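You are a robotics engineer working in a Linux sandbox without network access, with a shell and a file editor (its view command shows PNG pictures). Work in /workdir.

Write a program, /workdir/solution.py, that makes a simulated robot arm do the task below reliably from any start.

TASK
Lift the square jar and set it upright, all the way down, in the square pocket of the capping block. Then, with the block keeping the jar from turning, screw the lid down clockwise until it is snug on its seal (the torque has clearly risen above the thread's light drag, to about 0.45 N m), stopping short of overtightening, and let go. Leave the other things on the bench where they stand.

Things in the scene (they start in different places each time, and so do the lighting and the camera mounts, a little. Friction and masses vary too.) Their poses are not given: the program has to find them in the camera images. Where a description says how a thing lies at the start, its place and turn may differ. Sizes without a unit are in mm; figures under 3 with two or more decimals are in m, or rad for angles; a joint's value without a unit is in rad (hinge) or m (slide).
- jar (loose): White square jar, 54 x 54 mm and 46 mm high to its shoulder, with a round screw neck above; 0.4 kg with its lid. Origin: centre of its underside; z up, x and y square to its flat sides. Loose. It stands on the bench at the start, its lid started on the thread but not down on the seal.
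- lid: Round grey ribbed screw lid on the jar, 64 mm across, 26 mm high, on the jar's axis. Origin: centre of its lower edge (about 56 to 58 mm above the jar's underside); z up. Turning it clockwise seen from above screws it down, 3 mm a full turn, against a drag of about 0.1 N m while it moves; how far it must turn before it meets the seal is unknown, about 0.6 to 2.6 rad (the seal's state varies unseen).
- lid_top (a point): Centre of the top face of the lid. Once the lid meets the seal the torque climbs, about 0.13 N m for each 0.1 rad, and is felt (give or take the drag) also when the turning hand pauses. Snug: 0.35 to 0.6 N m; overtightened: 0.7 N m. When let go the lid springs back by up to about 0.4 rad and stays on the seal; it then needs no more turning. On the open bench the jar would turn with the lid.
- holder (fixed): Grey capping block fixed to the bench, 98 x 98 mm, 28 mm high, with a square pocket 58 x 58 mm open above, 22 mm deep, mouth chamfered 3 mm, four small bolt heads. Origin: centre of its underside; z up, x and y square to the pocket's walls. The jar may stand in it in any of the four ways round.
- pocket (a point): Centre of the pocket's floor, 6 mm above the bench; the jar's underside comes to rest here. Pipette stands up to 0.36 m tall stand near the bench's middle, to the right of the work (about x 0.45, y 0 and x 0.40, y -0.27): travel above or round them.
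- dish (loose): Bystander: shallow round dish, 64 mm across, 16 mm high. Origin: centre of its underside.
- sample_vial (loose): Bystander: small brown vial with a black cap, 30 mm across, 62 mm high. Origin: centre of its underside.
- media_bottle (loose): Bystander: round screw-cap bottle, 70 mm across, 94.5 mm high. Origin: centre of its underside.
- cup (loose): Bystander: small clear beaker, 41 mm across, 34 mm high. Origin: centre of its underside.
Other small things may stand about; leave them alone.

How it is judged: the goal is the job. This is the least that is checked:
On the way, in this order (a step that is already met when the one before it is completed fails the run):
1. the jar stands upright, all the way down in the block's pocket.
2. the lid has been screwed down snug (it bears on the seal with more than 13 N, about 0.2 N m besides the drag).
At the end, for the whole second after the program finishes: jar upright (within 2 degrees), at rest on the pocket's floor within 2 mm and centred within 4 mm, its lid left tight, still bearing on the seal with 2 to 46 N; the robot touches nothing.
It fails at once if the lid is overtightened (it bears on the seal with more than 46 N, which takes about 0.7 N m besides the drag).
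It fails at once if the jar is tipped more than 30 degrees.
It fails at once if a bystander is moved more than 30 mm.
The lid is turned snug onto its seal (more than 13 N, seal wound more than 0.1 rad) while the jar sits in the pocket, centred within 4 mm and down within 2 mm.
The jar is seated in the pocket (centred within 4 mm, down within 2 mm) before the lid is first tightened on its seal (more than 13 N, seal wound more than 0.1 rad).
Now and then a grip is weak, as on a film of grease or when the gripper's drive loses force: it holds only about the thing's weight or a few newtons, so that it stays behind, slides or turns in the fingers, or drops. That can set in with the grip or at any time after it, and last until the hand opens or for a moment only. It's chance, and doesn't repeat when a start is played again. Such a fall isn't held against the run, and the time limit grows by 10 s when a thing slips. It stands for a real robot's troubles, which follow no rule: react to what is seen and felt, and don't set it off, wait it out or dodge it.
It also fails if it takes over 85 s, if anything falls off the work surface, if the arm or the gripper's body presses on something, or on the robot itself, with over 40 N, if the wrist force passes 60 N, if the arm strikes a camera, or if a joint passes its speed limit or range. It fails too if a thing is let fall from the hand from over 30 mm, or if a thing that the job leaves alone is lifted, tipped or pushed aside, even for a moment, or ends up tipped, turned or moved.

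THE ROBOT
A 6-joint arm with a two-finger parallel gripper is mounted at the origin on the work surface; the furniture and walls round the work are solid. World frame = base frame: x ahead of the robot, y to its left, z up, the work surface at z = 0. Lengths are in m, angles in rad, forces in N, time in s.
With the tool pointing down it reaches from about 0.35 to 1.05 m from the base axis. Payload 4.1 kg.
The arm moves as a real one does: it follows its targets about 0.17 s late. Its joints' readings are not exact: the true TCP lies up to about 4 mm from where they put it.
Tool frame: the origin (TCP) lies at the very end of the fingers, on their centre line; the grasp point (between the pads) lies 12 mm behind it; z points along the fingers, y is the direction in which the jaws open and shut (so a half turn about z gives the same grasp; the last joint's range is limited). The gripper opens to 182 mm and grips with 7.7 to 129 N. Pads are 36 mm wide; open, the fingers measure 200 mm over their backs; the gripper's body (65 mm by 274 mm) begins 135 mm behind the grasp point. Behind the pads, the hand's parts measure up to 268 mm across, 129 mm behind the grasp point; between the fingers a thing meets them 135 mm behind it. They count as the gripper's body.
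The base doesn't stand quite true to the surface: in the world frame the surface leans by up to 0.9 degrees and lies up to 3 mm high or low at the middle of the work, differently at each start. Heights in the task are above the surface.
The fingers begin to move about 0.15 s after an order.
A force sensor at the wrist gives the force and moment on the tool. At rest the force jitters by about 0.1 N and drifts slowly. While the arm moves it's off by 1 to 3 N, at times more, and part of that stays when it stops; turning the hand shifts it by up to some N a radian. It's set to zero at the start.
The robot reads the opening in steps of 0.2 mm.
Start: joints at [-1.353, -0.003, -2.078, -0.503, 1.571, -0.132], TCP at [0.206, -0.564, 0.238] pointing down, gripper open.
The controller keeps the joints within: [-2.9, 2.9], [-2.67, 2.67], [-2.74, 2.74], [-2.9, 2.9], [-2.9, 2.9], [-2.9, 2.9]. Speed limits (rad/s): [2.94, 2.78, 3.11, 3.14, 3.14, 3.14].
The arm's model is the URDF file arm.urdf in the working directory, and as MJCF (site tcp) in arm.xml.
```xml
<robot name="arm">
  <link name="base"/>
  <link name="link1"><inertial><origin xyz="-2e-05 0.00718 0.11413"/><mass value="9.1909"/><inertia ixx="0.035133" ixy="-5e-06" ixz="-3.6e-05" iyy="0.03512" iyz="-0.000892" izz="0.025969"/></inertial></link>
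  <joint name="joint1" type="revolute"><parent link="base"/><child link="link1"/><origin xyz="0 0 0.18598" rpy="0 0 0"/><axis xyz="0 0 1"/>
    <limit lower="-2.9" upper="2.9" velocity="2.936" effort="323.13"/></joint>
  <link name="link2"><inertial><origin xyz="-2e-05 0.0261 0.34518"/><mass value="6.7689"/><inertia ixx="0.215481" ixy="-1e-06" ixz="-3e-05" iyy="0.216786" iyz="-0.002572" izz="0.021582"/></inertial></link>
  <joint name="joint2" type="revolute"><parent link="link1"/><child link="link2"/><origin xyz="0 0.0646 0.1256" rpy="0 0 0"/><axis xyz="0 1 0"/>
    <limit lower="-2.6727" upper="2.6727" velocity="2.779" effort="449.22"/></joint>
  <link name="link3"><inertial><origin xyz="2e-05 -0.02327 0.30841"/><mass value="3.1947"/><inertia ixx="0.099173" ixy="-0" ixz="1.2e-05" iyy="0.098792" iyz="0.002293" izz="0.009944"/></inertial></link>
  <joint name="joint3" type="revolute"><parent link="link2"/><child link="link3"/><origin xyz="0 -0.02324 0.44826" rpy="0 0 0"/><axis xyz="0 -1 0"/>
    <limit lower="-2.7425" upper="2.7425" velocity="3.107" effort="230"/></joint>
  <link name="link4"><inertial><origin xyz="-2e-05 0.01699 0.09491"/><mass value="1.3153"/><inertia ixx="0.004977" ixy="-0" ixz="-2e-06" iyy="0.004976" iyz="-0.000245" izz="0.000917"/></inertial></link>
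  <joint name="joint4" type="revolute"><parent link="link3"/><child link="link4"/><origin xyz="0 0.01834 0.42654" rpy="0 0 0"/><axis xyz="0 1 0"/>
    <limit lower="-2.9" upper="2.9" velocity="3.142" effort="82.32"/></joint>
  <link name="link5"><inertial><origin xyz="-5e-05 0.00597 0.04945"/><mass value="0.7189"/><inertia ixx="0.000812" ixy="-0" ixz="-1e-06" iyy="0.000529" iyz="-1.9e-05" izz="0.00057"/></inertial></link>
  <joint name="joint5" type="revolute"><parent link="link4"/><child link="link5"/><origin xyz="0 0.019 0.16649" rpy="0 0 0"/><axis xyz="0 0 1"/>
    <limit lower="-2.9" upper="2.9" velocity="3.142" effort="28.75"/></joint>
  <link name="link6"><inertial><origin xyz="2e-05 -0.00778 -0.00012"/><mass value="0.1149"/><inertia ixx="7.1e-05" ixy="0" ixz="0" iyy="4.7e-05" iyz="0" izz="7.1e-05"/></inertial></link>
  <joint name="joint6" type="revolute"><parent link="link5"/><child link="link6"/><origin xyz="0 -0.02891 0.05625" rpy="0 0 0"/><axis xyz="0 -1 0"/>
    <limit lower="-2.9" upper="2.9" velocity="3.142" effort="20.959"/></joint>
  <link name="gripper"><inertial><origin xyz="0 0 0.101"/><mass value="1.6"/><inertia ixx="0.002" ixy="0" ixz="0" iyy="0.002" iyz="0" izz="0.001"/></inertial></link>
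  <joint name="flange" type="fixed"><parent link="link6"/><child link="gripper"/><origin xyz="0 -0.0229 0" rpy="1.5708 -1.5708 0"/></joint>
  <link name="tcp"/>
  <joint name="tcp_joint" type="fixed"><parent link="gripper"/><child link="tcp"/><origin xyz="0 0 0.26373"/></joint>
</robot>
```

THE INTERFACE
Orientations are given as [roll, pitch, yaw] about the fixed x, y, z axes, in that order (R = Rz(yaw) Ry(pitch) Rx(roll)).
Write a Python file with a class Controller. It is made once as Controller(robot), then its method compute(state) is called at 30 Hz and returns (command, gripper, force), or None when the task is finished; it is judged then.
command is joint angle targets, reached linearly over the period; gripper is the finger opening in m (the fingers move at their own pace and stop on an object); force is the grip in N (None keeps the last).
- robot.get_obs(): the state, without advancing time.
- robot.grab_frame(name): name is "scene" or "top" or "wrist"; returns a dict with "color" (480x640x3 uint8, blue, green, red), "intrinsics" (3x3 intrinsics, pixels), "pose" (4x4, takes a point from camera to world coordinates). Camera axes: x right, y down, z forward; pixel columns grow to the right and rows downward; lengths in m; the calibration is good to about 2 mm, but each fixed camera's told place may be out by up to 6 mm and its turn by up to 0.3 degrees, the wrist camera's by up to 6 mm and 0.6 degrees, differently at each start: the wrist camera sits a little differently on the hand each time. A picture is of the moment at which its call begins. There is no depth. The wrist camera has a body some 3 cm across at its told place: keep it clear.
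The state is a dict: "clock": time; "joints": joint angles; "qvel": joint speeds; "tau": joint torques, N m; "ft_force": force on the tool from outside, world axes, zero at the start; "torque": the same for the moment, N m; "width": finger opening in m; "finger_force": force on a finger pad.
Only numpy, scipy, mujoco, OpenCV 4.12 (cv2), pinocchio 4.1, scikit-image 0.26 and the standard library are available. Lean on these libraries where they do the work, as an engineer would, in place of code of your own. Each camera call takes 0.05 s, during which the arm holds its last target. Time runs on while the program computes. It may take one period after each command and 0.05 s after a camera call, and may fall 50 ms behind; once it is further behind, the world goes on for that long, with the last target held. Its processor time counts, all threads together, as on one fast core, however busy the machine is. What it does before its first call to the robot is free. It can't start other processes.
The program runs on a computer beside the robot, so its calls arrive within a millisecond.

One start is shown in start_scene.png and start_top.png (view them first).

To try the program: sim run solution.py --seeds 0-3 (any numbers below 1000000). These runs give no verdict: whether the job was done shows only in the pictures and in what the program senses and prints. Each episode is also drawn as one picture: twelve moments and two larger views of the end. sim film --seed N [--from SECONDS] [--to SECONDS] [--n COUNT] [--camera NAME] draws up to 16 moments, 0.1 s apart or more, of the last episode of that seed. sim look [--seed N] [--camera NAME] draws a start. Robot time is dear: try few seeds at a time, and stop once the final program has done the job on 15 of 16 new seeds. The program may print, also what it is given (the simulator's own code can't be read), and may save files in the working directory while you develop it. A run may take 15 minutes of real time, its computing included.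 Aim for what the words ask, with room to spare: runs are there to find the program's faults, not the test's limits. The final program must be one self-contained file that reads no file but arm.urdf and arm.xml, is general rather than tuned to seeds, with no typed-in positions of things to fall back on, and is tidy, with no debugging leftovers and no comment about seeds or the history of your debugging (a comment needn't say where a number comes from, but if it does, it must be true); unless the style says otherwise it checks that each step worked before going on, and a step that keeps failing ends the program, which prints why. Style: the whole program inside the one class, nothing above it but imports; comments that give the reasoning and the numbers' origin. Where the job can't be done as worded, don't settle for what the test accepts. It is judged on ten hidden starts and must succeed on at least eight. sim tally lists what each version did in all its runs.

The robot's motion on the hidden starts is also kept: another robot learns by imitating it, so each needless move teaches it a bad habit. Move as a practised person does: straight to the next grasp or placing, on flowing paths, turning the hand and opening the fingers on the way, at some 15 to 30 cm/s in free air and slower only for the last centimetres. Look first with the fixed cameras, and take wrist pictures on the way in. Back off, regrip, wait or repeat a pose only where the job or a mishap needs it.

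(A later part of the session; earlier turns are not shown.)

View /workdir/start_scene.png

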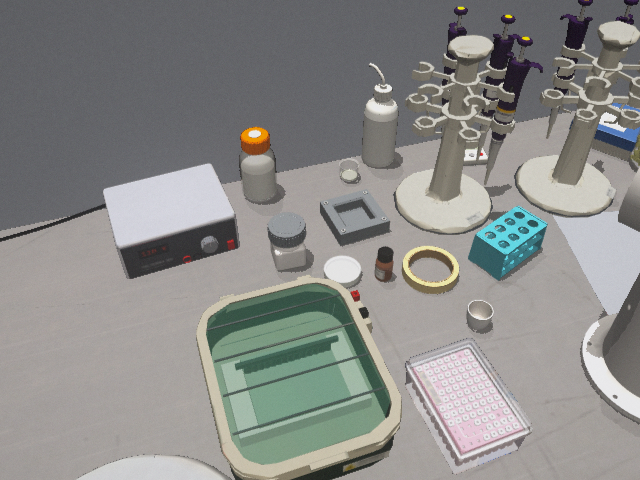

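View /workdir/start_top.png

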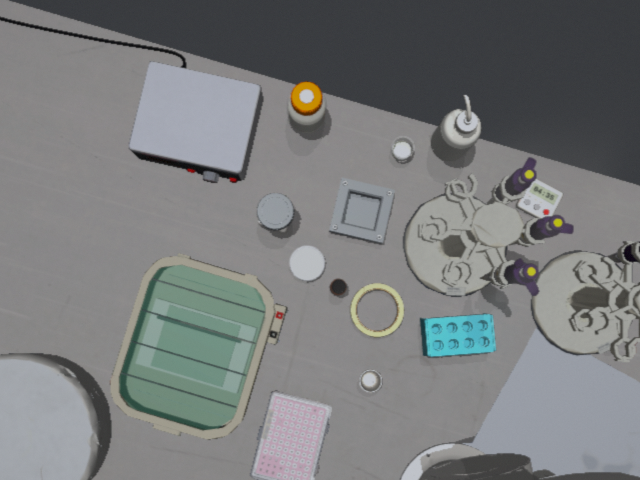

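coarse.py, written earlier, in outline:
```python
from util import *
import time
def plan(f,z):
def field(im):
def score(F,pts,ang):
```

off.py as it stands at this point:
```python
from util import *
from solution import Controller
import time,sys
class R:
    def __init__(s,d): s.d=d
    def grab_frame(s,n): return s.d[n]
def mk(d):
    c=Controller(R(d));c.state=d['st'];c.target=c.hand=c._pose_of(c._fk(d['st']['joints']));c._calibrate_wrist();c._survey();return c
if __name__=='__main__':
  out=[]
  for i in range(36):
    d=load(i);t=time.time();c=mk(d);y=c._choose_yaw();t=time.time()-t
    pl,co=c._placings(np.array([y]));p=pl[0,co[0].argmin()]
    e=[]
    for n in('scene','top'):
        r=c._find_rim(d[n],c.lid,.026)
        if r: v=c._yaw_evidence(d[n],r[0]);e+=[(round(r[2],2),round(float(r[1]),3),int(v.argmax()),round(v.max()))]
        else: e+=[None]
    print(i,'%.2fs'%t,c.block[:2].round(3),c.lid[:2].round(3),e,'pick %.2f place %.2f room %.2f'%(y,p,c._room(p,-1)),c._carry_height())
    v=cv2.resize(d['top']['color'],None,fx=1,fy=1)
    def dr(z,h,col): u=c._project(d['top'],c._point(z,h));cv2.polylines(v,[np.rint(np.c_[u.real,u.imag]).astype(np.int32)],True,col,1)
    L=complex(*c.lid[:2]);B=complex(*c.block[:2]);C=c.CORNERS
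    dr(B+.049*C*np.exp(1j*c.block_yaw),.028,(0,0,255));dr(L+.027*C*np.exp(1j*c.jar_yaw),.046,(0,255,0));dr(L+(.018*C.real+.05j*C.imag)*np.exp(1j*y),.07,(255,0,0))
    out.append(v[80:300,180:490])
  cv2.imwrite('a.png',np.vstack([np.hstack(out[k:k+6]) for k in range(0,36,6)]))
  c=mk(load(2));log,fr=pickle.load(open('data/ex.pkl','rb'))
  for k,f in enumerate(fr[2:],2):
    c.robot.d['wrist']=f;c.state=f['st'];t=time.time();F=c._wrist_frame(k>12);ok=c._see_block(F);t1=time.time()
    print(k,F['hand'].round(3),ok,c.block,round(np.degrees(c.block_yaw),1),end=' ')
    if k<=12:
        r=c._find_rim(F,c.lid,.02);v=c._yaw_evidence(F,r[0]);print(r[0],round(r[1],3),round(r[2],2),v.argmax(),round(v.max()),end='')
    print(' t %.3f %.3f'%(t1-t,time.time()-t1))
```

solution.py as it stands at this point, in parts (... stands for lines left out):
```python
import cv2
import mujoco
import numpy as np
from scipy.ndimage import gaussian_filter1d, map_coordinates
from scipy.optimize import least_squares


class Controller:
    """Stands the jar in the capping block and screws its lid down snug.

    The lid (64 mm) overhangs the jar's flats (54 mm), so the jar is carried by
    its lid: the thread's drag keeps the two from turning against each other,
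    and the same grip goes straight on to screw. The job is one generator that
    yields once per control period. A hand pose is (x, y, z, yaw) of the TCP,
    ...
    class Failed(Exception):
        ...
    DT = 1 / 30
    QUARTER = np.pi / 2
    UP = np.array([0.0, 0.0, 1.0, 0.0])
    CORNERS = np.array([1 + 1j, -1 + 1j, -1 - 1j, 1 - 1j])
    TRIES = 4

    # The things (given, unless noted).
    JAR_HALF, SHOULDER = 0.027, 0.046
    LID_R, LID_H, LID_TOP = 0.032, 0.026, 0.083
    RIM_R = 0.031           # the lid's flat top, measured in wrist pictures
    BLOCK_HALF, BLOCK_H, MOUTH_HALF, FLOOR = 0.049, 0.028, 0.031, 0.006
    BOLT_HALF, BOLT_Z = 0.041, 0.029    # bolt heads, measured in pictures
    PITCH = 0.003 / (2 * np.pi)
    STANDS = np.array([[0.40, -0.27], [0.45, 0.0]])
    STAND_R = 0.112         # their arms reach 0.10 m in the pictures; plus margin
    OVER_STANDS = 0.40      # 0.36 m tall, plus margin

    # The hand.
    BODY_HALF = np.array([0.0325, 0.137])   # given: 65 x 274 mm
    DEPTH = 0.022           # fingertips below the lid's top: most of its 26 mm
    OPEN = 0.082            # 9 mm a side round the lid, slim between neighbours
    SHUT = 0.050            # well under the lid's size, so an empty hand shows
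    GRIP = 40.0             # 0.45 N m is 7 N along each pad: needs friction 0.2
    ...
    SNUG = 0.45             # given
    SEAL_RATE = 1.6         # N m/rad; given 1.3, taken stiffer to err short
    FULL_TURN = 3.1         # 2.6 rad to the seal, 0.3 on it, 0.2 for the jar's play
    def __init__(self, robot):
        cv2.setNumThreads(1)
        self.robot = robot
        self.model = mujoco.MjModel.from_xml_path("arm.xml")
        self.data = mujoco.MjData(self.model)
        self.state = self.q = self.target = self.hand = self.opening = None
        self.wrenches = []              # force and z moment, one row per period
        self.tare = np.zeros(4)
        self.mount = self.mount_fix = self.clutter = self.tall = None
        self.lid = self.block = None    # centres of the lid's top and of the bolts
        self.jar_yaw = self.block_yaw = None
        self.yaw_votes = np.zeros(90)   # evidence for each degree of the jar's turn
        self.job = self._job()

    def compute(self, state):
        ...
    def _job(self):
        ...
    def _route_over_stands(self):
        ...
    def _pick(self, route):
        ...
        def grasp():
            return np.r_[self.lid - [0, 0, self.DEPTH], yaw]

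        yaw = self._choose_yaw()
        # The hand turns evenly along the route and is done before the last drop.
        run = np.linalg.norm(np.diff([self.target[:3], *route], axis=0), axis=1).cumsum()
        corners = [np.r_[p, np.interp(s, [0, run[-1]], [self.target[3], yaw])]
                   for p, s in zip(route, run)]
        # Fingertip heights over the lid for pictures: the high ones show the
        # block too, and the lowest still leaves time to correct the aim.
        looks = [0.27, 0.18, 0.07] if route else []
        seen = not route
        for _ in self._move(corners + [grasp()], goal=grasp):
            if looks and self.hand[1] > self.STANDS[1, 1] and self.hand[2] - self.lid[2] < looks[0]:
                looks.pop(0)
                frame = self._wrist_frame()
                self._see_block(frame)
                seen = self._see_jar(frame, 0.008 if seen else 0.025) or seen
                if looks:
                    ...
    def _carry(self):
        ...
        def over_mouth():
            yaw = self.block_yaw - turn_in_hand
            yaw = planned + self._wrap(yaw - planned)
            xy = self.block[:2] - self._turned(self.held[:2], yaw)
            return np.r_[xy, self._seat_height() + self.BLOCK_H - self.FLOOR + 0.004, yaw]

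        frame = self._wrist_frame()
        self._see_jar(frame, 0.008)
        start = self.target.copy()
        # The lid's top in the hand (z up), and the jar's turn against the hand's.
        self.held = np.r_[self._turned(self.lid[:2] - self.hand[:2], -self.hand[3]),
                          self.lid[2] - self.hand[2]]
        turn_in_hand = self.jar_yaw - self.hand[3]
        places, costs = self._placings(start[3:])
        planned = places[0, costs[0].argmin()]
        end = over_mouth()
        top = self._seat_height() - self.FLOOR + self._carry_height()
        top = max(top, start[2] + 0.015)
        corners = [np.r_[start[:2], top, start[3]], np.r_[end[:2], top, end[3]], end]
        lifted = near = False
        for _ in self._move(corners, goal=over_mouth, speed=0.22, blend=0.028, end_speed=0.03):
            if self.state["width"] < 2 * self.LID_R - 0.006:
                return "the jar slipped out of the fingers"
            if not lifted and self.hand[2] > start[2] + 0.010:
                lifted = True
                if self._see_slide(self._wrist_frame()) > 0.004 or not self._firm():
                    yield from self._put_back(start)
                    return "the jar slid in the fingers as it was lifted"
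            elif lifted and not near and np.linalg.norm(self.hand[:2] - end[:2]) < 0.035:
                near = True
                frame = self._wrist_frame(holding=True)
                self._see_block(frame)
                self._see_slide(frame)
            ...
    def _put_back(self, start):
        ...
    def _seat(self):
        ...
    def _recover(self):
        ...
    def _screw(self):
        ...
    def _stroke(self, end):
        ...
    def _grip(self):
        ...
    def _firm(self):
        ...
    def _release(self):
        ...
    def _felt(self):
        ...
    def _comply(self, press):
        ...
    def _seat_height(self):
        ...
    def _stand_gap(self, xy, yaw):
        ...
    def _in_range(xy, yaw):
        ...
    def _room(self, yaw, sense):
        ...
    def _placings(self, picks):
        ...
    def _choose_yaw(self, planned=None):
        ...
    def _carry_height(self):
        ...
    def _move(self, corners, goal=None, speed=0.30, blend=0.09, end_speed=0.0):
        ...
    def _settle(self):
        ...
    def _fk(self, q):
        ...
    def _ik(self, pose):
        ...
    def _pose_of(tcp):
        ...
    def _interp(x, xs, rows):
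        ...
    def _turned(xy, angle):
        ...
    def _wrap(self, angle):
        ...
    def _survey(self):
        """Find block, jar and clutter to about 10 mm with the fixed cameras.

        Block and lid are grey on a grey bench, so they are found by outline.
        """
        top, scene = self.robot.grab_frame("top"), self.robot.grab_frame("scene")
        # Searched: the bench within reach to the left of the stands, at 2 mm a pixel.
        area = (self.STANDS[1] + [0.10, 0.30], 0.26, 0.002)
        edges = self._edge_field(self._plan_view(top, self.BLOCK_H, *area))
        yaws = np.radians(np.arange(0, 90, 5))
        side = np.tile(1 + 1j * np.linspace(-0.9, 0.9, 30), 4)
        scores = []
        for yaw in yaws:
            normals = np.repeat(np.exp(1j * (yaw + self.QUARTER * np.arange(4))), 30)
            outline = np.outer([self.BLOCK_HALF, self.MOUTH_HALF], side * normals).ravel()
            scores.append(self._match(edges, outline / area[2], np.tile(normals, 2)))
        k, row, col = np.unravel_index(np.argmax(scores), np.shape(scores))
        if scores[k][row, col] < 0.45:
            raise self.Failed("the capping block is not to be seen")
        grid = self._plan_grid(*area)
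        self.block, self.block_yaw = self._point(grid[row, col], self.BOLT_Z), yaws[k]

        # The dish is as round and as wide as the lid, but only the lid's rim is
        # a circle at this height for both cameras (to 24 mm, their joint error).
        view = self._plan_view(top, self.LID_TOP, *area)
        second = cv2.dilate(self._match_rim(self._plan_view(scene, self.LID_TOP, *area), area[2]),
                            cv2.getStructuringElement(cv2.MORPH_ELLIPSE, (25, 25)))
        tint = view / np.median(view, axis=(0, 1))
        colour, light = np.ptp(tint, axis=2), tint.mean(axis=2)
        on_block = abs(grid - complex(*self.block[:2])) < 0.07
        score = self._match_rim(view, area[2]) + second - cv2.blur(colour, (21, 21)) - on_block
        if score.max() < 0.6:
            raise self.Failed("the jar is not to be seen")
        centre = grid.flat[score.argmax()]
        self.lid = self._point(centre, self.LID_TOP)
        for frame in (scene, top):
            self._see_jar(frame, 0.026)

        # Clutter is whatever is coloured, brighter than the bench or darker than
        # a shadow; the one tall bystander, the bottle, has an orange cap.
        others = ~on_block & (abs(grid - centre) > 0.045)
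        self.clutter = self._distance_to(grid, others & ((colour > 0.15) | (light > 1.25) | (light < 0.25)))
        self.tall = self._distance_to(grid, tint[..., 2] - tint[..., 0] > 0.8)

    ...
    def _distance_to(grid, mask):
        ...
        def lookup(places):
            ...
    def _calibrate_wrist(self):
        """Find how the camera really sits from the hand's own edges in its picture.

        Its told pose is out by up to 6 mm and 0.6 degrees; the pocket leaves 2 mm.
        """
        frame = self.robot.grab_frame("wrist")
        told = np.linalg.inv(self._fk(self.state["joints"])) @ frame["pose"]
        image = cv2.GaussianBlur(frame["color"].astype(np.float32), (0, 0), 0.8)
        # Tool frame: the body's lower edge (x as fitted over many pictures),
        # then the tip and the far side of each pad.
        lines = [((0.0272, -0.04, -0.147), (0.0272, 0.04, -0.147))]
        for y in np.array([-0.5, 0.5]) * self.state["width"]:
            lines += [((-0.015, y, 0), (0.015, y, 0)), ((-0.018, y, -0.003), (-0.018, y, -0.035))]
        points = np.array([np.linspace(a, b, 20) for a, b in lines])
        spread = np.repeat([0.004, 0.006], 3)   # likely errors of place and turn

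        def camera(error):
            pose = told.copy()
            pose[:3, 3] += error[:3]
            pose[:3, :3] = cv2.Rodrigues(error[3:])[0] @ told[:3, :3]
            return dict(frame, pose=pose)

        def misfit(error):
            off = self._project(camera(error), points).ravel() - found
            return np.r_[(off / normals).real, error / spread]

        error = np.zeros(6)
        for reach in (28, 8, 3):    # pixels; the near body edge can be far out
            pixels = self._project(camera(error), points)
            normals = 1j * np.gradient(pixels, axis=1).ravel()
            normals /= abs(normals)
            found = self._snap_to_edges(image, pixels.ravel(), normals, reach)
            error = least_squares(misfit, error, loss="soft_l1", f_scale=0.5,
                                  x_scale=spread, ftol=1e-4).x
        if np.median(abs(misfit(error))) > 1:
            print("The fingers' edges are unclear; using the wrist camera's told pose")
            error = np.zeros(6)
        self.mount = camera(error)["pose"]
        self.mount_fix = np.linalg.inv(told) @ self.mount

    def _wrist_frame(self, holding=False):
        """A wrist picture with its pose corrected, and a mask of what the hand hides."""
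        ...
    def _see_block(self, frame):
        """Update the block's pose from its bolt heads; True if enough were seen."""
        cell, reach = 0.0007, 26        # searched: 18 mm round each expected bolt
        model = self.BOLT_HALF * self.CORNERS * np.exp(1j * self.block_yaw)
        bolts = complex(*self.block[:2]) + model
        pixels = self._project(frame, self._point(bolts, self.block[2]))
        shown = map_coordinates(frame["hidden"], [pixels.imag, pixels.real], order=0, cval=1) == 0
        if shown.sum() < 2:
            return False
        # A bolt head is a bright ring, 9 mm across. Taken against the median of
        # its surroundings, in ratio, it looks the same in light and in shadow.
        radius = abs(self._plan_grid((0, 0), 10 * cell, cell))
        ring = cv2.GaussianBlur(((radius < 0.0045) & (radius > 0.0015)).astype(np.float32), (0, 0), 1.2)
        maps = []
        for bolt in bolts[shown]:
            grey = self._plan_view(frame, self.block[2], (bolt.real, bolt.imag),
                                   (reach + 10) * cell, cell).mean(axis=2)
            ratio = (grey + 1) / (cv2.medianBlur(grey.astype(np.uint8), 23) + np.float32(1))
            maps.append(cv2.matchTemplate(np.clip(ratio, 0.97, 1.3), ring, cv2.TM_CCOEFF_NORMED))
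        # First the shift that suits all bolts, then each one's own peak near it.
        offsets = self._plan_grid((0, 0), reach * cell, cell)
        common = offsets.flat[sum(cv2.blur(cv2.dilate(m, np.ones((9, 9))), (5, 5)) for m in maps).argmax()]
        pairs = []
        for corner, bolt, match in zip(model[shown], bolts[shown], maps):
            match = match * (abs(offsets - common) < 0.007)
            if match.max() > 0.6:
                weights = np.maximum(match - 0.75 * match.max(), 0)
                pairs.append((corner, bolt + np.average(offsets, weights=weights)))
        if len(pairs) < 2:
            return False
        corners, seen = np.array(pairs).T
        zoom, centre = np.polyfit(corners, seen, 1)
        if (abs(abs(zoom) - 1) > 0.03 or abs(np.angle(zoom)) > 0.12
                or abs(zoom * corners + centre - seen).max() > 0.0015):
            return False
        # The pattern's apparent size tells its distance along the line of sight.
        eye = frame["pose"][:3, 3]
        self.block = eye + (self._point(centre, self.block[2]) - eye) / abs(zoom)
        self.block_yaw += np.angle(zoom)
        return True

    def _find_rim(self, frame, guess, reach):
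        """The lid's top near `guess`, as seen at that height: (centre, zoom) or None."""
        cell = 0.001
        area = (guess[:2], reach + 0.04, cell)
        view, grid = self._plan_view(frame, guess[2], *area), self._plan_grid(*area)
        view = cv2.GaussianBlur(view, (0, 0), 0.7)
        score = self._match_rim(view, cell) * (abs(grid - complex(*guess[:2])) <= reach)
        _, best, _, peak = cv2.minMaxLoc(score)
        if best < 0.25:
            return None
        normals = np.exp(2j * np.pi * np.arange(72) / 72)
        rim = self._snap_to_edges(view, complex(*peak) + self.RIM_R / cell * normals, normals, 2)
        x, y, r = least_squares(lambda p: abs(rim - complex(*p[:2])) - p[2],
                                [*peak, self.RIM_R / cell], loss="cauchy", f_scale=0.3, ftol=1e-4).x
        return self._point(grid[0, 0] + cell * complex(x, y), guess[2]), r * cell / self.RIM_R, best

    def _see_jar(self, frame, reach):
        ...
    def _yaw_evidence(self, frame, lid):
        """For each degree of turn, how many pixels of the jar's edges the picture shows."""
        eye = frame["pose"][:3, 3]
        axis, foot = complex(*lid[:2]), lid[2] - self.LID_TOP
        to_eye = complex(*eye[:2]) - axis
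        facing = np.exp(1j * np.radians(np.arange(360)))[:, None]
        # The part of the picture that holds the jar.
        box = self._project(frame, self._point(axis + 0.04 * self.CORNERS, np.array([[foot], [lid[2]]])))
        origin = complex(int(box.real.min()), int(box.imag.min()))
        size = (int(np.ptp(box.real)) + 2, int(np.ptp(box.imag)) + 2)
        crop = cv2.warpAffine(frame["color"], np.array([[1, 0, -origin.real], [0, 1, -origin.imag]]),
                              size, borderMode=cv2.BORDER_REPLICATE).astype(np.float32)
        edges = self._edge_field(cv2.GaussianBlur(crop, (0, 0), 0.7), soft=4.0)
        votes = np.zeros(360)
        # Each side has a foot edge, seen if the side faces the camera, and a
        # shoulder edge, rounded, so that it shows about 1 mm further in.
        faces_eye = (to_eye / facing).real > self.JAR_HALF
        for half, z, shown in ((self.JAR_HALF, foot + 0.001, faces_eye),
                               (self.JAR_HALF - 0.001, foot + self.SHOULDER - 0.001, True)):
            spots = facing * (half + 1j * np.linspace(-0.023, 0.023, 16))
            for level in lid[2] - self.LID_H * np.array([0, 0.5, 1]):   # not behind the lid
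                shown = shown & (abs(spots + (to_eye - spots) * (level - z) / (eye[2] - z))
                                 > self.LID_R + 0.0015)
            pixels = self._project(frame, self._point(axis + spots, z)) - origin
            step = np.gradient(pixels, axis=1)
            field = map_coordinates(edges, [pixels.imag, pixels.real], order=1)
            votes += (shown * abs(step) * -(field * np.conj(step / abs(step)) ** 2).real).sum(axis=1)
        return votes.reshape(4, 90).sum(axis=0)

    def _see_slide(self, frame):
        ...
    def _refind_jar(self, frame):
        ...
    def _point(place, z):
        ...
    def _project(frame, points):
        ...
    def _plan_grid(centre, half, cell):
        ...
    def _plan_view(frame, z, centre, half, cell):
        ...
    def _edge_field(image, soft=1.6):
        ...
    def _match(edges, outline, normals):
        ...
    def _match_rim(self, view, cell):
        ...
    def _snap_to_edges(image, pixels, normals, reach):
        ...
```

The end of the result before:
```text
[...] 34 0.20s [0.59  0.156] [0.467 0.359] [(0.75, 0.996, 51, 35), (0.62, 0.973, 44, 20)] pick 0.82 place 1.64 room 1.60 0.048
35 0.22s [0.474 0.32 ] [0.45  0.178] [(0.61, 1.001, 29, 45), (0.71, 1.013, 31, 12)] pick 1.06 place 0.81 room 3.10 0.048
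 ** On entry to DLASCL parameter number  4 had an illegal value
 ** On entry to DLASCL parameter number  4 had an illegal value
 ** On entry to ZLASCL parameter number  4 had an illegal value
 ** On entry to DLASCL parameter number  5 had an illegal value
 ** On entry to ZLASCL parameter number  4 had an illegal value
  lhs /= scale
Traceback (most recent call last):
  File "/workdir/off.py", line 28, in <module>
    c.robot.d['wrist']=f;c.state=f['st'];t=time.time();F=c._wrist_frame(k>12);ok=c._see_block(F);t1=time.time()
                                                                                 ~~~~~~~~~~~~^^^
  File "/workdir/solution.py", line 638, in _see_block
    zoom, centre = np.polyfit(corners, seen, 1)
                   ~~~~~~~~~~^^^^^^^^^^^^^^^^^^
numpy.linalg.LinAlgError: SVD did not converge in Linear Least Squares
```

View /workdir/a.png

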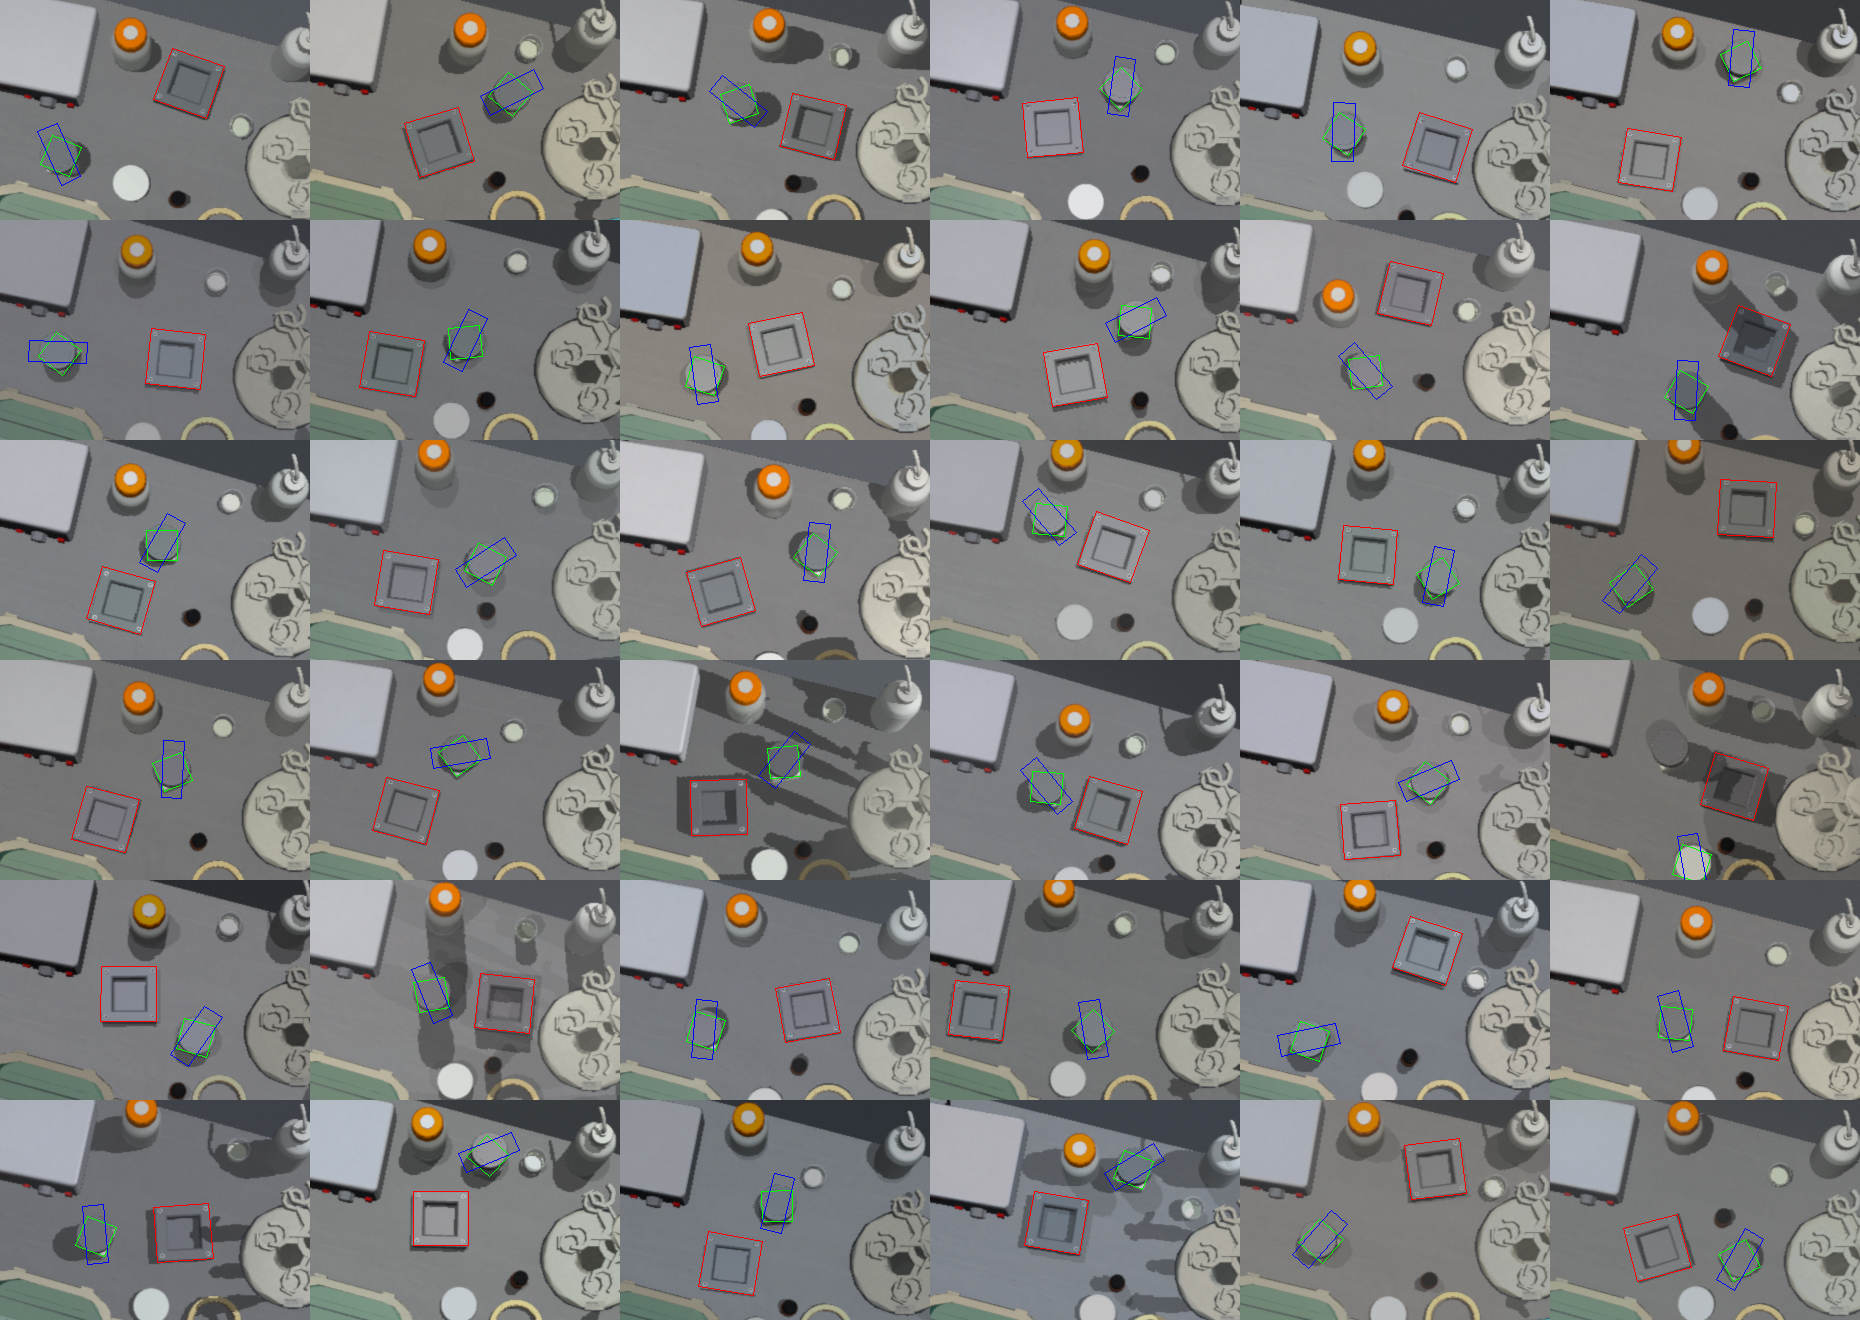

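```bash
cd /workdir; python3 - <<'E'
s=open('solution.py').read()
s=s.replace("zoom, centre = np.polyfit(corners, seen, 1)","zoom, centre = np.linalg.lstsq(np.vander(corners, 2), seen)[0]")
open('solution.py','w').write(s)
E
OMP_NUM_THREADS=1 python3 off.py | tail -16
cat > v.py <<'E'
from off import *
A=[];B=[];S=[]
for i in range(36):
    d=load(i);c=mk(d)
    if i==23: c.lid=np.array([.545,.29,.083])
    f=d['scene'];r=c._find_rim(f,c.lid,.026);y=np.radians(c._yaw_evidence(f,r[0]).argmax())
    u0=c._project(f,r[0]-[0,0,.04]);x0,y0=int(u0.real)-35,int(u0.imag)-35
    v=cv2.resize(f['color'][y0:y0+70,x0:x0+70],None,fx=3,fy=3,interpolation=cv2.INTER_CUBIC)
    for z in (0,.046):
        for u in c._project(f,c._point(complex(*r[0][:2])+.027*c.CORNERS*np.exp(1j*y),z)): cv2.circle(v,(round((u.real-x0)*3+1),round((u.imag-y0)*3+1)),2,(0,0,255) if z else (255,0,0),-1)
    A.append(v)
    S.append(c._plan_view(d['top'],.265,(.45,0),.157,.001))
    B.append(c._plan_view(d['top'],.2,(.65,0.05),.157,.001))
def ring(v): v=v.astype(np.uint8).copy();cv2.circle(v,(157,157),112,(0,0,255));cv2.circle(v,(157,157),2,(0,0,255));return v
row=np.hstack([ring(np.mean(S,0))]+[ring(S[k]) for k in (4,11,25,29)]+[ring(np.mean(B,0))])
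cv2.imwrite('a.png',np.vstack([np.hstack(A[k:k+9]) for k in range(0,36,9)]+[row]))
E
python3 v.py
```

View /workdir/a.png

```text
2 [0.527 0.123 0.43  0.787] True [0.5013 0.174  0.016 ] 73.5 [0.5394 0.3018 0.083 ] 1.003 0.61 56 7 t 0.004 0.011
3 [0.544 0.289 0.43  1.263] True [0.5007 0.1701 0.0144] 73.4 [0.5398 0.3035 0.083 ] 1.03 0.6 16 9 t 0.004 0.012
4 [0.549 0.303 0.431 1.299] True [0.5007 0.1705 0.0162] 73.2 [0.5391 0.3018 0.083 ] 1.0 0.6 55 5 t 0.003 0.013
5 [0.547 0.302 0.385 1.3  ] True [0.4999 0.1689 0.0129] 73.1 [0.5387 0.3016 0.083 ] 0.997 0.65 89 7 t 0.004 0.009
6 [0.548 0.302 0.317 1.3  ] True [0.4997 0.1691 0.0147] 73.0 [0.5389 0.3018 0.083 ] 0.998 0.72 10 12 t 0.003 0.009
7 [0.548 0.302 0.238 1.3  ] True [0.4993 0.169  0.017 ] 73.2 [0.5387 0.3022 0.083 ] 1.001 0.74 10 18 t 0.003 0.011
8 [0.547 0.302 0.166 1.3  ] True [0.4979 0.1731 0.0223] 70.0 [0.5387 0.3021 0.083 ] 1.003 0.79 12 31 t 0.002 0.011
9 [0.546 0.302 0.119 1.3  ] True [0.5005 0.169  0.0205] 75.1 [0.5386 0.302  0.083 ] 1.003 0.72 13 35 t 0.002 0.009
10 [0.547 0.302 0.111 1.3  ] True [0.4978 0.1688 0.0225] 71.7 [0.5385 0.3019 0.083 ] 1.005 0.72 12 34 t 0.002 0.011
11 [0.546 0.303 0.062 1.301] False [0.4978 0.1688 0.0225] 71.7 [0.5396 0.3006 0.083 ] 1.025 0.74 17 43 t 0.000 0.012
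12 [0.546 0.303 0.062 1.301] False [0.4978 0.1688 0.0225] 71.7 [0.5451 0.3001 0.083 ] 0.998 0.71 15 43 t 0.000 0.009
13 [0.546 0.301 0.11  1.299] False [0.4978 0.1688 0.0225] 71.7  t 0.000 0.000
14 [0.543 0.288 0.112 1.301] False [0.4978 0.1688 0.0225] 71.7  t 0.000 0.000
15 [0.522 0.229 0.11  1.3  ] False [0.4978 0.1688 0.0225] 71.7  t 0.000 0.000
16 [0.506 0.178 0.11  1.299] True [0.5014 0.1713 0.0243] 73.1  t 0.002 0.000
17 [0.504 0.172 0.11  1.3  ] True [0.5015 0.1715 0.0242] 73.1  t 0.002 0.000
The fingers' edges are unclear; using the wrist camera's told pose
```

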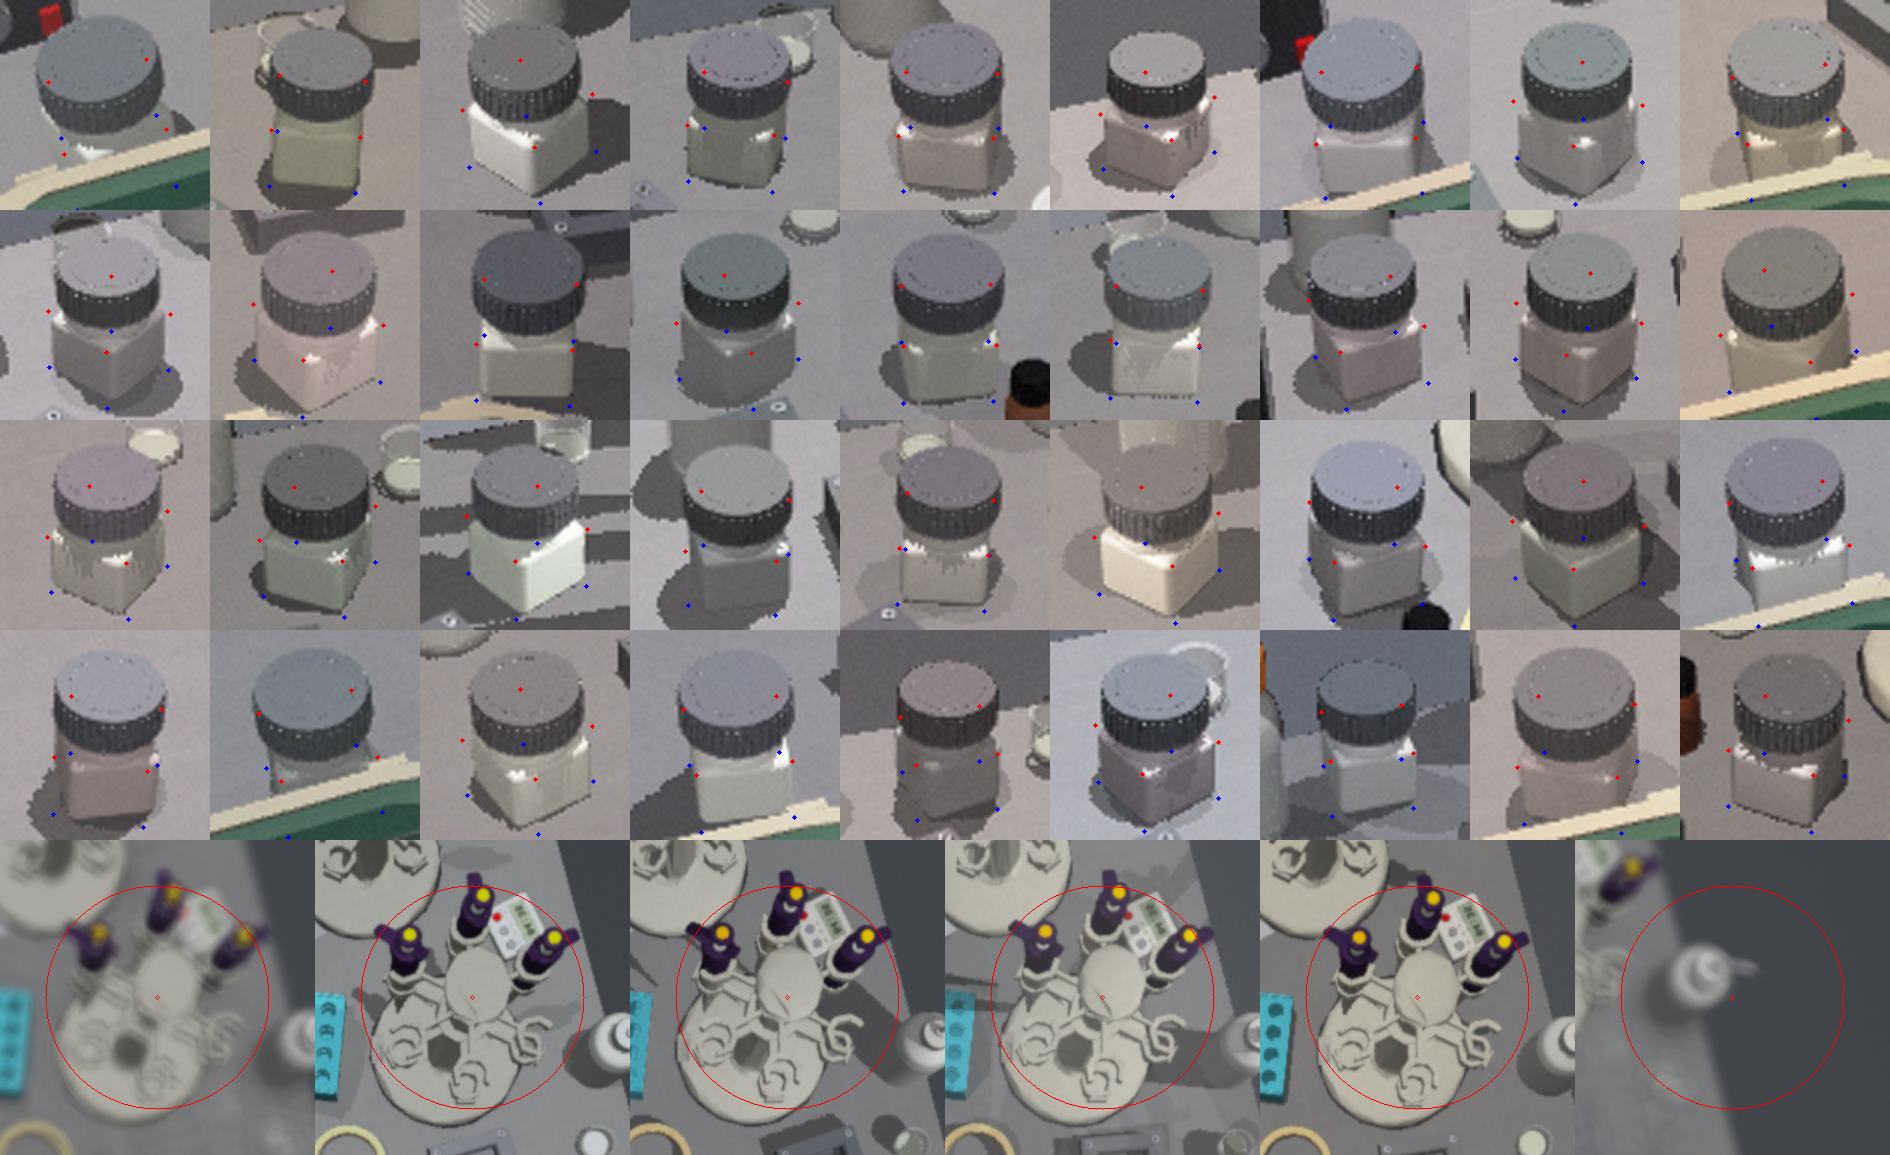

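```bash
cd /workdir; sed -i 's/BOLT_HALF, BOLT_Z = 0.041, 0.029/BOLT_HALF, BOLT_Z = 0.040, 0.029/' solution.py
OMP_NUM_THREADS=1 python3 off.py | tail -16 | cut -c1-75
cat > v2.py <<'E'
from off import *
import solution,inspect,textwrap
src=textwrap.dedent(inspect.getsource(Controller._yaw_evidence))
a=src.index("((self.JAR_HALF, foot");b=src.index("True)):")+6
src=src[:a]+"((PP[0],foot+PP[1],faces_eye if PP[2] else True),)"+src[b:]
g=vars(solution);exec(src,g)
S=[]
for i in range(36):
    if i in(23,0,17,28,8,6,26,30,34): continue
    d=load(i);c=mk(d);S.append((d['scene'],c._find_rim(d['scene'],c.lid,.026)[0]))
c=mk(load(2));log,fr=pickle.load(open('data/ex.pkl','rb'));W=[]
for f in fr[7:13]:
    c.robot.d['wrist']=f;c.state=f['st'];F=c._wrist_frame();W.append((F,c._find_rim(F,c.lid,.02)[0]))
hs=np.arange(.022,.0281,.001);print(hs)
for zs,fe in((np.arange(-.002,.009,.002),1),(np.arange(.038,.051,.002),0)):
  for z in zs:
    row=[]
    for D in(S,W):
      r=[]
      for h in hs:
        g['PP']=(h,z,fe);r.append(np.mean([g['_yaw_evidence'](c,f,l).max() for f,l in D]))
      row.append(np.round(r))
    print('%.3f'%z,*row)
E
python3 v2.py
```

```text
2 [0.527 0.123 0.43  0.787] True [0.5035 0.1743 0.0323] 73.5 [0.5394 0.3018
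3 [0.544 0.289 0.43  1.263] True [0.5023 0.1748 0.0301] 73.4 [0.5398 0.3035
4 [0.549 0.303 0.431 1.299] True [0.5023 0.1755 0.0318] 73.1 [0.5391 0.3018
5 [0.547 0.302 0.385 1.3  ] True [0.5015 0.1741 0.0278] 73.1 [0.5387 0.3016
6 [0.548 0.302 0.317 1.3  ] True [0.5014 0.1742 0.0278] 73.0 [0.5389 0.3018
7 [0.548 0.302 0.238 1.3  ] True [0.501  0.1742 0.0283] 73.2 [0.5387 0.3022
8 [0.547 0.302 0.166 1.3  ] True [0.4998 0.1781 0.0319] 70.3 [0.5387 0.3021
9 [0.546 0.302 0.119 1.3  ] True [0.5022 0.1743 0.0286] 75.2 [0.5386 0.302 
10 [0.547 0.302 0.111 1.3  ] False [0.5022 0.1743 0.0286] 75.2 [0.5385 0.30
11 [0.546 0.303 0.062 1.301] False [0.5022 0.1743 0.0286] 75.2 [0.5396 0.30
12 [0.546 0.303 0.062 1.301] False [0.5022 0.1743 0.0286] 75.2 [0.5451 0.30
13 [0.546 0.301 0.11  1.299] False [0.5022 0.1743 0.0286] 75.2  t 0.000 0.0
14 [0.543 0.288 0.112 1.301] False [0.5022 0.1743 0.0286] 75.2  t 0.000 0.0
15 [0.522 0.229 0.11  1.3  ] True [0.5015 0.1729 0.0297] 72.9  t 0.001 0.00
16 [0.506 0.178 0.11  1.299] True [0.502  0.1735 0.0323] 73.1  t 0.001 0.00
17 [0.504 0.172 0.11  1.3  ] True [0.5021 0.1736 0.0322] 73.1  t 0.001 0.00
The fingers' edges are unclear; using the wrist camera's told pose
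[0.022 0.023 0.024 0.025 0.026 0.027 0.028]
-0.002 [24. 25. 24. 24. 23. 23. 22.] [20. 18. 19. 18. 20. 24. 24.]
0.000 [25. 25. 25. 25. 24. 24. 24.] [19. 19. 19. 19. 19. 23. 25.]
0.002 [24. 26. 26. 26. 25. 25. 24.] [18. 20. 19. 19. 19. 23. 26.]
0.004 [18. 23. 26. 27. 27. 25. 24.] [18. 20. 19. 19. 19. 22. 25.]
0.006 [11. 15. 20. 25. 27. 27. 26.] [18. 20. 19. 19. 20. 21. 25.]
0.008 [ 8.  9. 12. 16. 21. 25. 27.] [16. 20. 20. 19. 20. 21. 25.]
0.038 [12. 15. 16. 17. 16. 14. 13.] [ 2.  3.  8. 16. 22. 23. 20.]
0.040 [11. 11. 14. 18. 19. 19. 17.] [ 2.  2.  6. 14. 20. 22. 20.]
0.042 [11. 11. 11. 13. 18. 20. 20.] [ 2.  2.  5. 11. 18. 22. 21.]
0.044 [10. 11. 11. 12. 13. 16. 18.] [ 2.  0.  4.  9. 16. 21. 21.]
0.046 [10. 10. 11. 12. 12. 12. 13.] [ 2.  0.  4.  8. 13. 21. 21.]
0.048 [ 7.  9. 11. 12. 13. 13. 13.] [ 1.  0.  3.  7. 12. 18. 20.]
0.050 [ 3.  5.  7. 10. 13. 14. 14.] [ 0.  0.  3.  5. 11. 15. 21.]
```

```bash
cd /workdir; cat > ed.py <<'E'
def sub(*pairs):
    s=open('solution.py').read()
    for a,b in zip(pairs[::2],pairs[1::2]):
        if isinstance(a,tuple):
            i=s.index(a[0]);j=s.index(a[1],i);s=s[:i]+b+s[j:]
        else:
            assert s.count(a)==1,(s.count(a),a);s=s.replace(a,b)
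    open('solution.py','w').write(s)
E
python3 - <<'E'
from ed import sub
sub(("        def misfit(error):","        if np.median(abs(misfit"),'''        def misfit(error):
            off = self._project(camera(error), used).ravel() - found
            return np.r_[(off / normals).real, error / spread]

        # The body's edge is so near that it can be 25 pixels out, so it joins
        # only when the pads have told where to look for it.
        error = np.zeros(6)
        for used, reach in ((points[1:], 13), (points[1:], 4), (points, 8), (points, 3)):
            pixels = self._project(camera(error), used)
            normals = 1j * np.gradient(pixels, axis=1).ravel()
            normals /= abs(normals)
            found = self._snap_to_edges(image, pixels.ravel(), normals, reach)
            error = least_squares(misfit, error, loss="soft_l1", f_scale=0.5,
                                  x_scale=spread, ftol=1e-4).x
''',
("        pairs = []\n","    def _find_rim"),'''        pairs = []
        for corner, bolt, match in zip(self.CORNERS[shown], bolts[shown], maps):
            match = match * (abs(offsets - common) < 0.007)
            if match.max() > 0.6:
                weights = np.maximum(match - 0.75 * match.max(), 0)
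                pairs.append((corner, bolt + np.average(offsets, weights=weights)))
        if len(pairs) < 2:
            return
        eye = frame["pose"][:3, 3]
        self.bolt_sights += [(corner, eye, self._point(place, self.block[2]) - eye)
                             for corner, place in pairs]
        corners, eyes, sights = map(np.array, zip(*self.bolt_sights))
        sights /= np.linalg.norm(sights, axis=1, keepdims=True)

        # Fit the pose to all lines of sight so far, each good to about 3 mrad
        # (a pixel); the bench's height is known to about 4 mm beforehand.
        def misfit(pose):
            places = complex(*pose[:2]) + self.BOLT_HALF * corners * np.exp(1j * pose[3])
            rays = self._point(places, pose[2]) - eyes
            rays /= np.linalg.norm(rays, axis=1, keepdims=True)
            return np.r_[(rays - sights).ravel() / 0.003, (pose[2] - self.BOLT_Z) / 0.004]

        pose = least_squares(misfit, [*self.block, self.block_yaw], loss="soft_l1",
                             f_scale=0.5, x_scale="jac", ftol=1e-4).x
        self.block, self.block_yaw = pose[:3], pose[3]

''',
'''        model = self.BOLT_HALF * self.CORNERS * np.exp(1j * self.block_yaw)
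        bolts = complex(*self.block[:2]) + model
''','''        bolts = complex(*self.block[:2]) + self.BOLT_HALF * self.CORNERS * np.exp(1j * self.block_yaw)
''',
"from its bolt heads; True if enough were seen.","from its bolt heads, if two or more show.",
"        self.job = self._job()","        self.bolt_sights = []           # (which corner, camera's place, direction)\n        self.job = self._job()",
'''                self._see_block(frame)
                seen =''','''                self._see_block(frame)
                self.lid[2] = self.block[2] - self.BOLT_Z + self.LID_TOP
                seen =''',
'''        score = self._match_rim(view, area[2]) + second - cv2.blur(colour, (21, 21)) - on_block
''','''        not_grey = cv2.blur(colour + np.maximum(light - 1.3, 0), (21, 21))
        score = 0.5 * self._match_rim(view, area[2]) + second - not_grey - on_block
        self.dbg=score
''',"score.max() < 0.6","score.max() < 0.4",
("        # Each side has a foot edge","            spots = facing"),'''        # Each side has a foot edge, seen if the side faces the camera, and a
        # shoulder edge. Both are rounded and show about 5 mm from the side's ends.
        faces_eye = (to_eye / facing).real > self.JAR_HALF
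        for z, shown in ((foot + 0.005, faces_eye), (foot + self.SHOULDER - 0.005, True)):
''',"spots = facing * (half + 1j","spots = facing * (self.JAR_HALF + 1j")
E
cat > v3.py <<'E'
from off import *
from coarse import peaks
for i in range(36):
    d=load(i);c=mk(d);F=c.mount_fix
    print(i,[round(v,2) for v,p in peaks(c.dbg,3)],c.lid.round(3),(F[:3,3]*1e3).round(1),np.degrees(cv2.Rodrigues(F[:3,:3])[0].ravel()).round(2))
E
python3 v3.py
cat > mkdev.sh <<'E'
sed 's/^class Controller:/class Base:/' solution.py > dev.py
cat >> dev.py <<'X'

import pickle,hashlib
class Rec:
    def __init__(s,r,c): s.r=r;s.c=c;s.fr=[]
    def grab_frame(s,n):
        f=s.r.grab_frame(n);s.fr.append(dict(f,name=n,st=s.c.state,k=len(s.c.log)));return f
class Controller(Base):
    def __init__(s,robot):
        s.log=[];super().__init__(Rec(robot,s))
    def compute(s,st):
        o=super().compute(st)
        g=s.job;ph=[]
        while g is not None and hasattr(g,'gi_code'): ph.append(g.gi_code.co_name);g=g.gi_yieldfrom
        s.log.append(dict(st,ph=''.join(ph[1:]),target=s.target.copy(),hand=s.hand.copy(),felt=s._felt(),lid=s.lid.copy(),block=s.block.copy(),jy=s.jar_yaw,by=s.block_yaw,held=np.copy(getattr(s,'held',0))))
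        h=hashlib.md5(s.robot.fr[1]['pose'].tobytes()).hexdigest()[:6]
        if len(s.log)==1: print('ID',h)
        if o is None or (np.abs(st['ft_force']).max()>35): pickle.dump((s.log,s.robot.fr),open(f'data/run_{h}.pkl','wb'))
        return o
X
sim run dev.py --seeds $1 | tee out.txt | grep -v -e drawn -e printed: -e ' ID '| sed 's/(forces smoothed.*limit)//'
awk '/^seed [0-9]+:/{s=$2;sub(":","",s)} / ID /{print "mv data/run_"$2".pkl data/r"s".pkl"}' out.txt | sh
E
```

```text
0 [0.84, 0.67, 0.51] [0.468 0.417 0.083] [-1.  -3.   1.6] [-0.01  0.07  0.39]
1 [0.92, 0.5, 0.49] [0.538 0.157 0.083] [ 3.6 -1.7  0.7] [0.06 0.14 0.19]
2 [0.79, 0.48, 0.48] [0.545 0.302 0.083] [-1.1 -3.9 -1. ] [-0.2  -0.09 -0.33]
3 [0.75, 0.57, 0.56] [0.564 0.177 0.083] [-0.4  0.6  3.2] [0.09 0.15 0.15]
4 [0.84, 0.6, 0.55] [0.512 0.32  0.083] [-0.4  4.  -3.6] [0.26 0.1  0.38]
5 [0.93, 0.65, 0.56] [0.624 0.171 0.083] [-1.6  6.  -0.6] [ 0.1  -0.02 -0.19]
6 [0.93, 0.61, 0.54] [0.483 0.401 0.083] [-1.4 -0.5  4.8] [ 0.1  -0.01  0.27]
7 [0.93, 0.56, 0.5] [0.502 0.217 0.083] [1.3 0.9 1.9] [ 0.29 -0.01  0.26]
8 [0.82, 0.52, 0.5] [0.463 0.353 0.083] [ 1.5 -1.   1.7] [ 0.01 -0.06 -0.33]
9 [0.82, 0.76, 0.58] [0.556 0.171 0.083] [-2.7 -0.8  2.5] [-0.42 -0.01  0.03]
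10 [0.9, 0.59, 0.53] [0.458 0.272 0.083] [ 2.7 -1.9 -3.2] [0.01 0.34 0.27]
11 [0.98, 0.46, 0.43] [0.44  0.277 0.083] [-2.8 -3.5 -2.7] [-0.   -0.03 -0.27]
12 [0.98, 0.63, 0.53] [0.547 0.226 0.083] [0.3 1.7 4.8] [0.06 0.15 0.03]
13 [0.95, 0.73, 0.55] [0.497 0.214 0.083] [-2.9 -1.4  3.4] [-0.45 -0.17 -0.11]
14 [0.92, 0.48, 0.47] [0.538 0.176 0.083] [-0.9 -2.8  1. ] [-0.22  0.    0.1 ]
15 [0.87, 0.6, 0.55] [0.585 0.31  0.083] [4.8 1.9 4.2] [0.51 0.21 0.03]
16 [0.85, 0.78, 0.7] [0.477 0.167 0.083] [ 0.5 -3.5  2.9] [-0.06  0.01 -0.15]
17 [1.04, 0.77, 0.73] [0.456 0.372 0.083] [0.4 3.2 5.4] [-0.   -0.01 -0.33]
18 [0.79, 0.52, 0.49] [0.534 0.224 0.083] [-0.8 -4.4  3.9] [-0.22 -0.03 -0.27]
19 [0.94, 0.55, 0.54] [0.568 0.249 0.083] [ 2.6 -2.   0.6] [-0.48  0.08 -0.35]
20 [0.81, 0.6, 0.56] [0.546 0.202 0.083] [0.1 1.3 2.6] [0.38 0.01 0.24]
21 [1.04, 0.69, 0.55] [0.529 0.302 0.083] [-0.8  2.3  2.8] [ 0.03 -0.07  0.02]
22 [0.86, 0.66, 0.58] [0.532 0.185 0.083] [-0.9 -1.7 -1.5] [-0.32 -0.04  0.26]
23 [0.74, 0.58, 0.48] [0.563 0.282 0.083] [-0.9 -1.8  4.7] [ 0.13 -0.04 -0.28]
24 [0.96, 0.55, 0.55] [0.435 0.19  0.083] [3.2 5.9 0.3] [-0.05  0.36  0.23]
25 [0.95, 0.57, 0.53] [0.516 0.286 0.083] [ 2.6 -2.9  0.7] [-0.37  0.42  0.3 ]
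26 [0.94, 0.59, 0.55] [0.465 0.359 0.083] [ 1.5 -4.1  1.1] [ 0.07  0.07 -0.2 ]
27 [0.8, 0.58, 0.54] [0.455 0.208 0.083] [-4.1  1.4 -1.2] [-0.13 -0.1   0.01]
28 [0.95, 0.68, 0.49] [0.446 0.374 0.083] [ 2.1  3.1 -0.5] [-0.39  0.02 -0.08]
29 [0.89, 0.54, 0.53] [0.492 0.297 0.083] [-1.  -3.9  2.8] [-0.23  0.16  0.46]
30 [0.88, 0.53, 0.5] [0.47  0.348 0.083] [ 0.1 -3.1 -2.1] [-0.5   0.13  0.22]
31 [1.0, 0.57, 0.53] [0.639 0.192 0.083] [-4.8  4.1  2.2] [ 0.15 -0.13 -0.45]
32 [0.88, 0.59, 0.53] [0.549 0.236 0.083] [0.8 0.5 3.5] [-0.04  0.09 -0.33]
33 [0.69, 0.69, 0.63] [0.631 0.167 0.083] [0.  6.7 1.3] [ 0.06  0.04 -0.26]
34 [0.97, 0.59, 0.57] [0.467 0.359 0.083] [ 1.5 -3.4  0.5] [-0.12 -0.03 -0.1 ]
35 [0.95, 0.63, 0.54] [0.45  0.178 0.083] [-0.6 -1.8 -4. ] [0.01 0.03 0.44]
```

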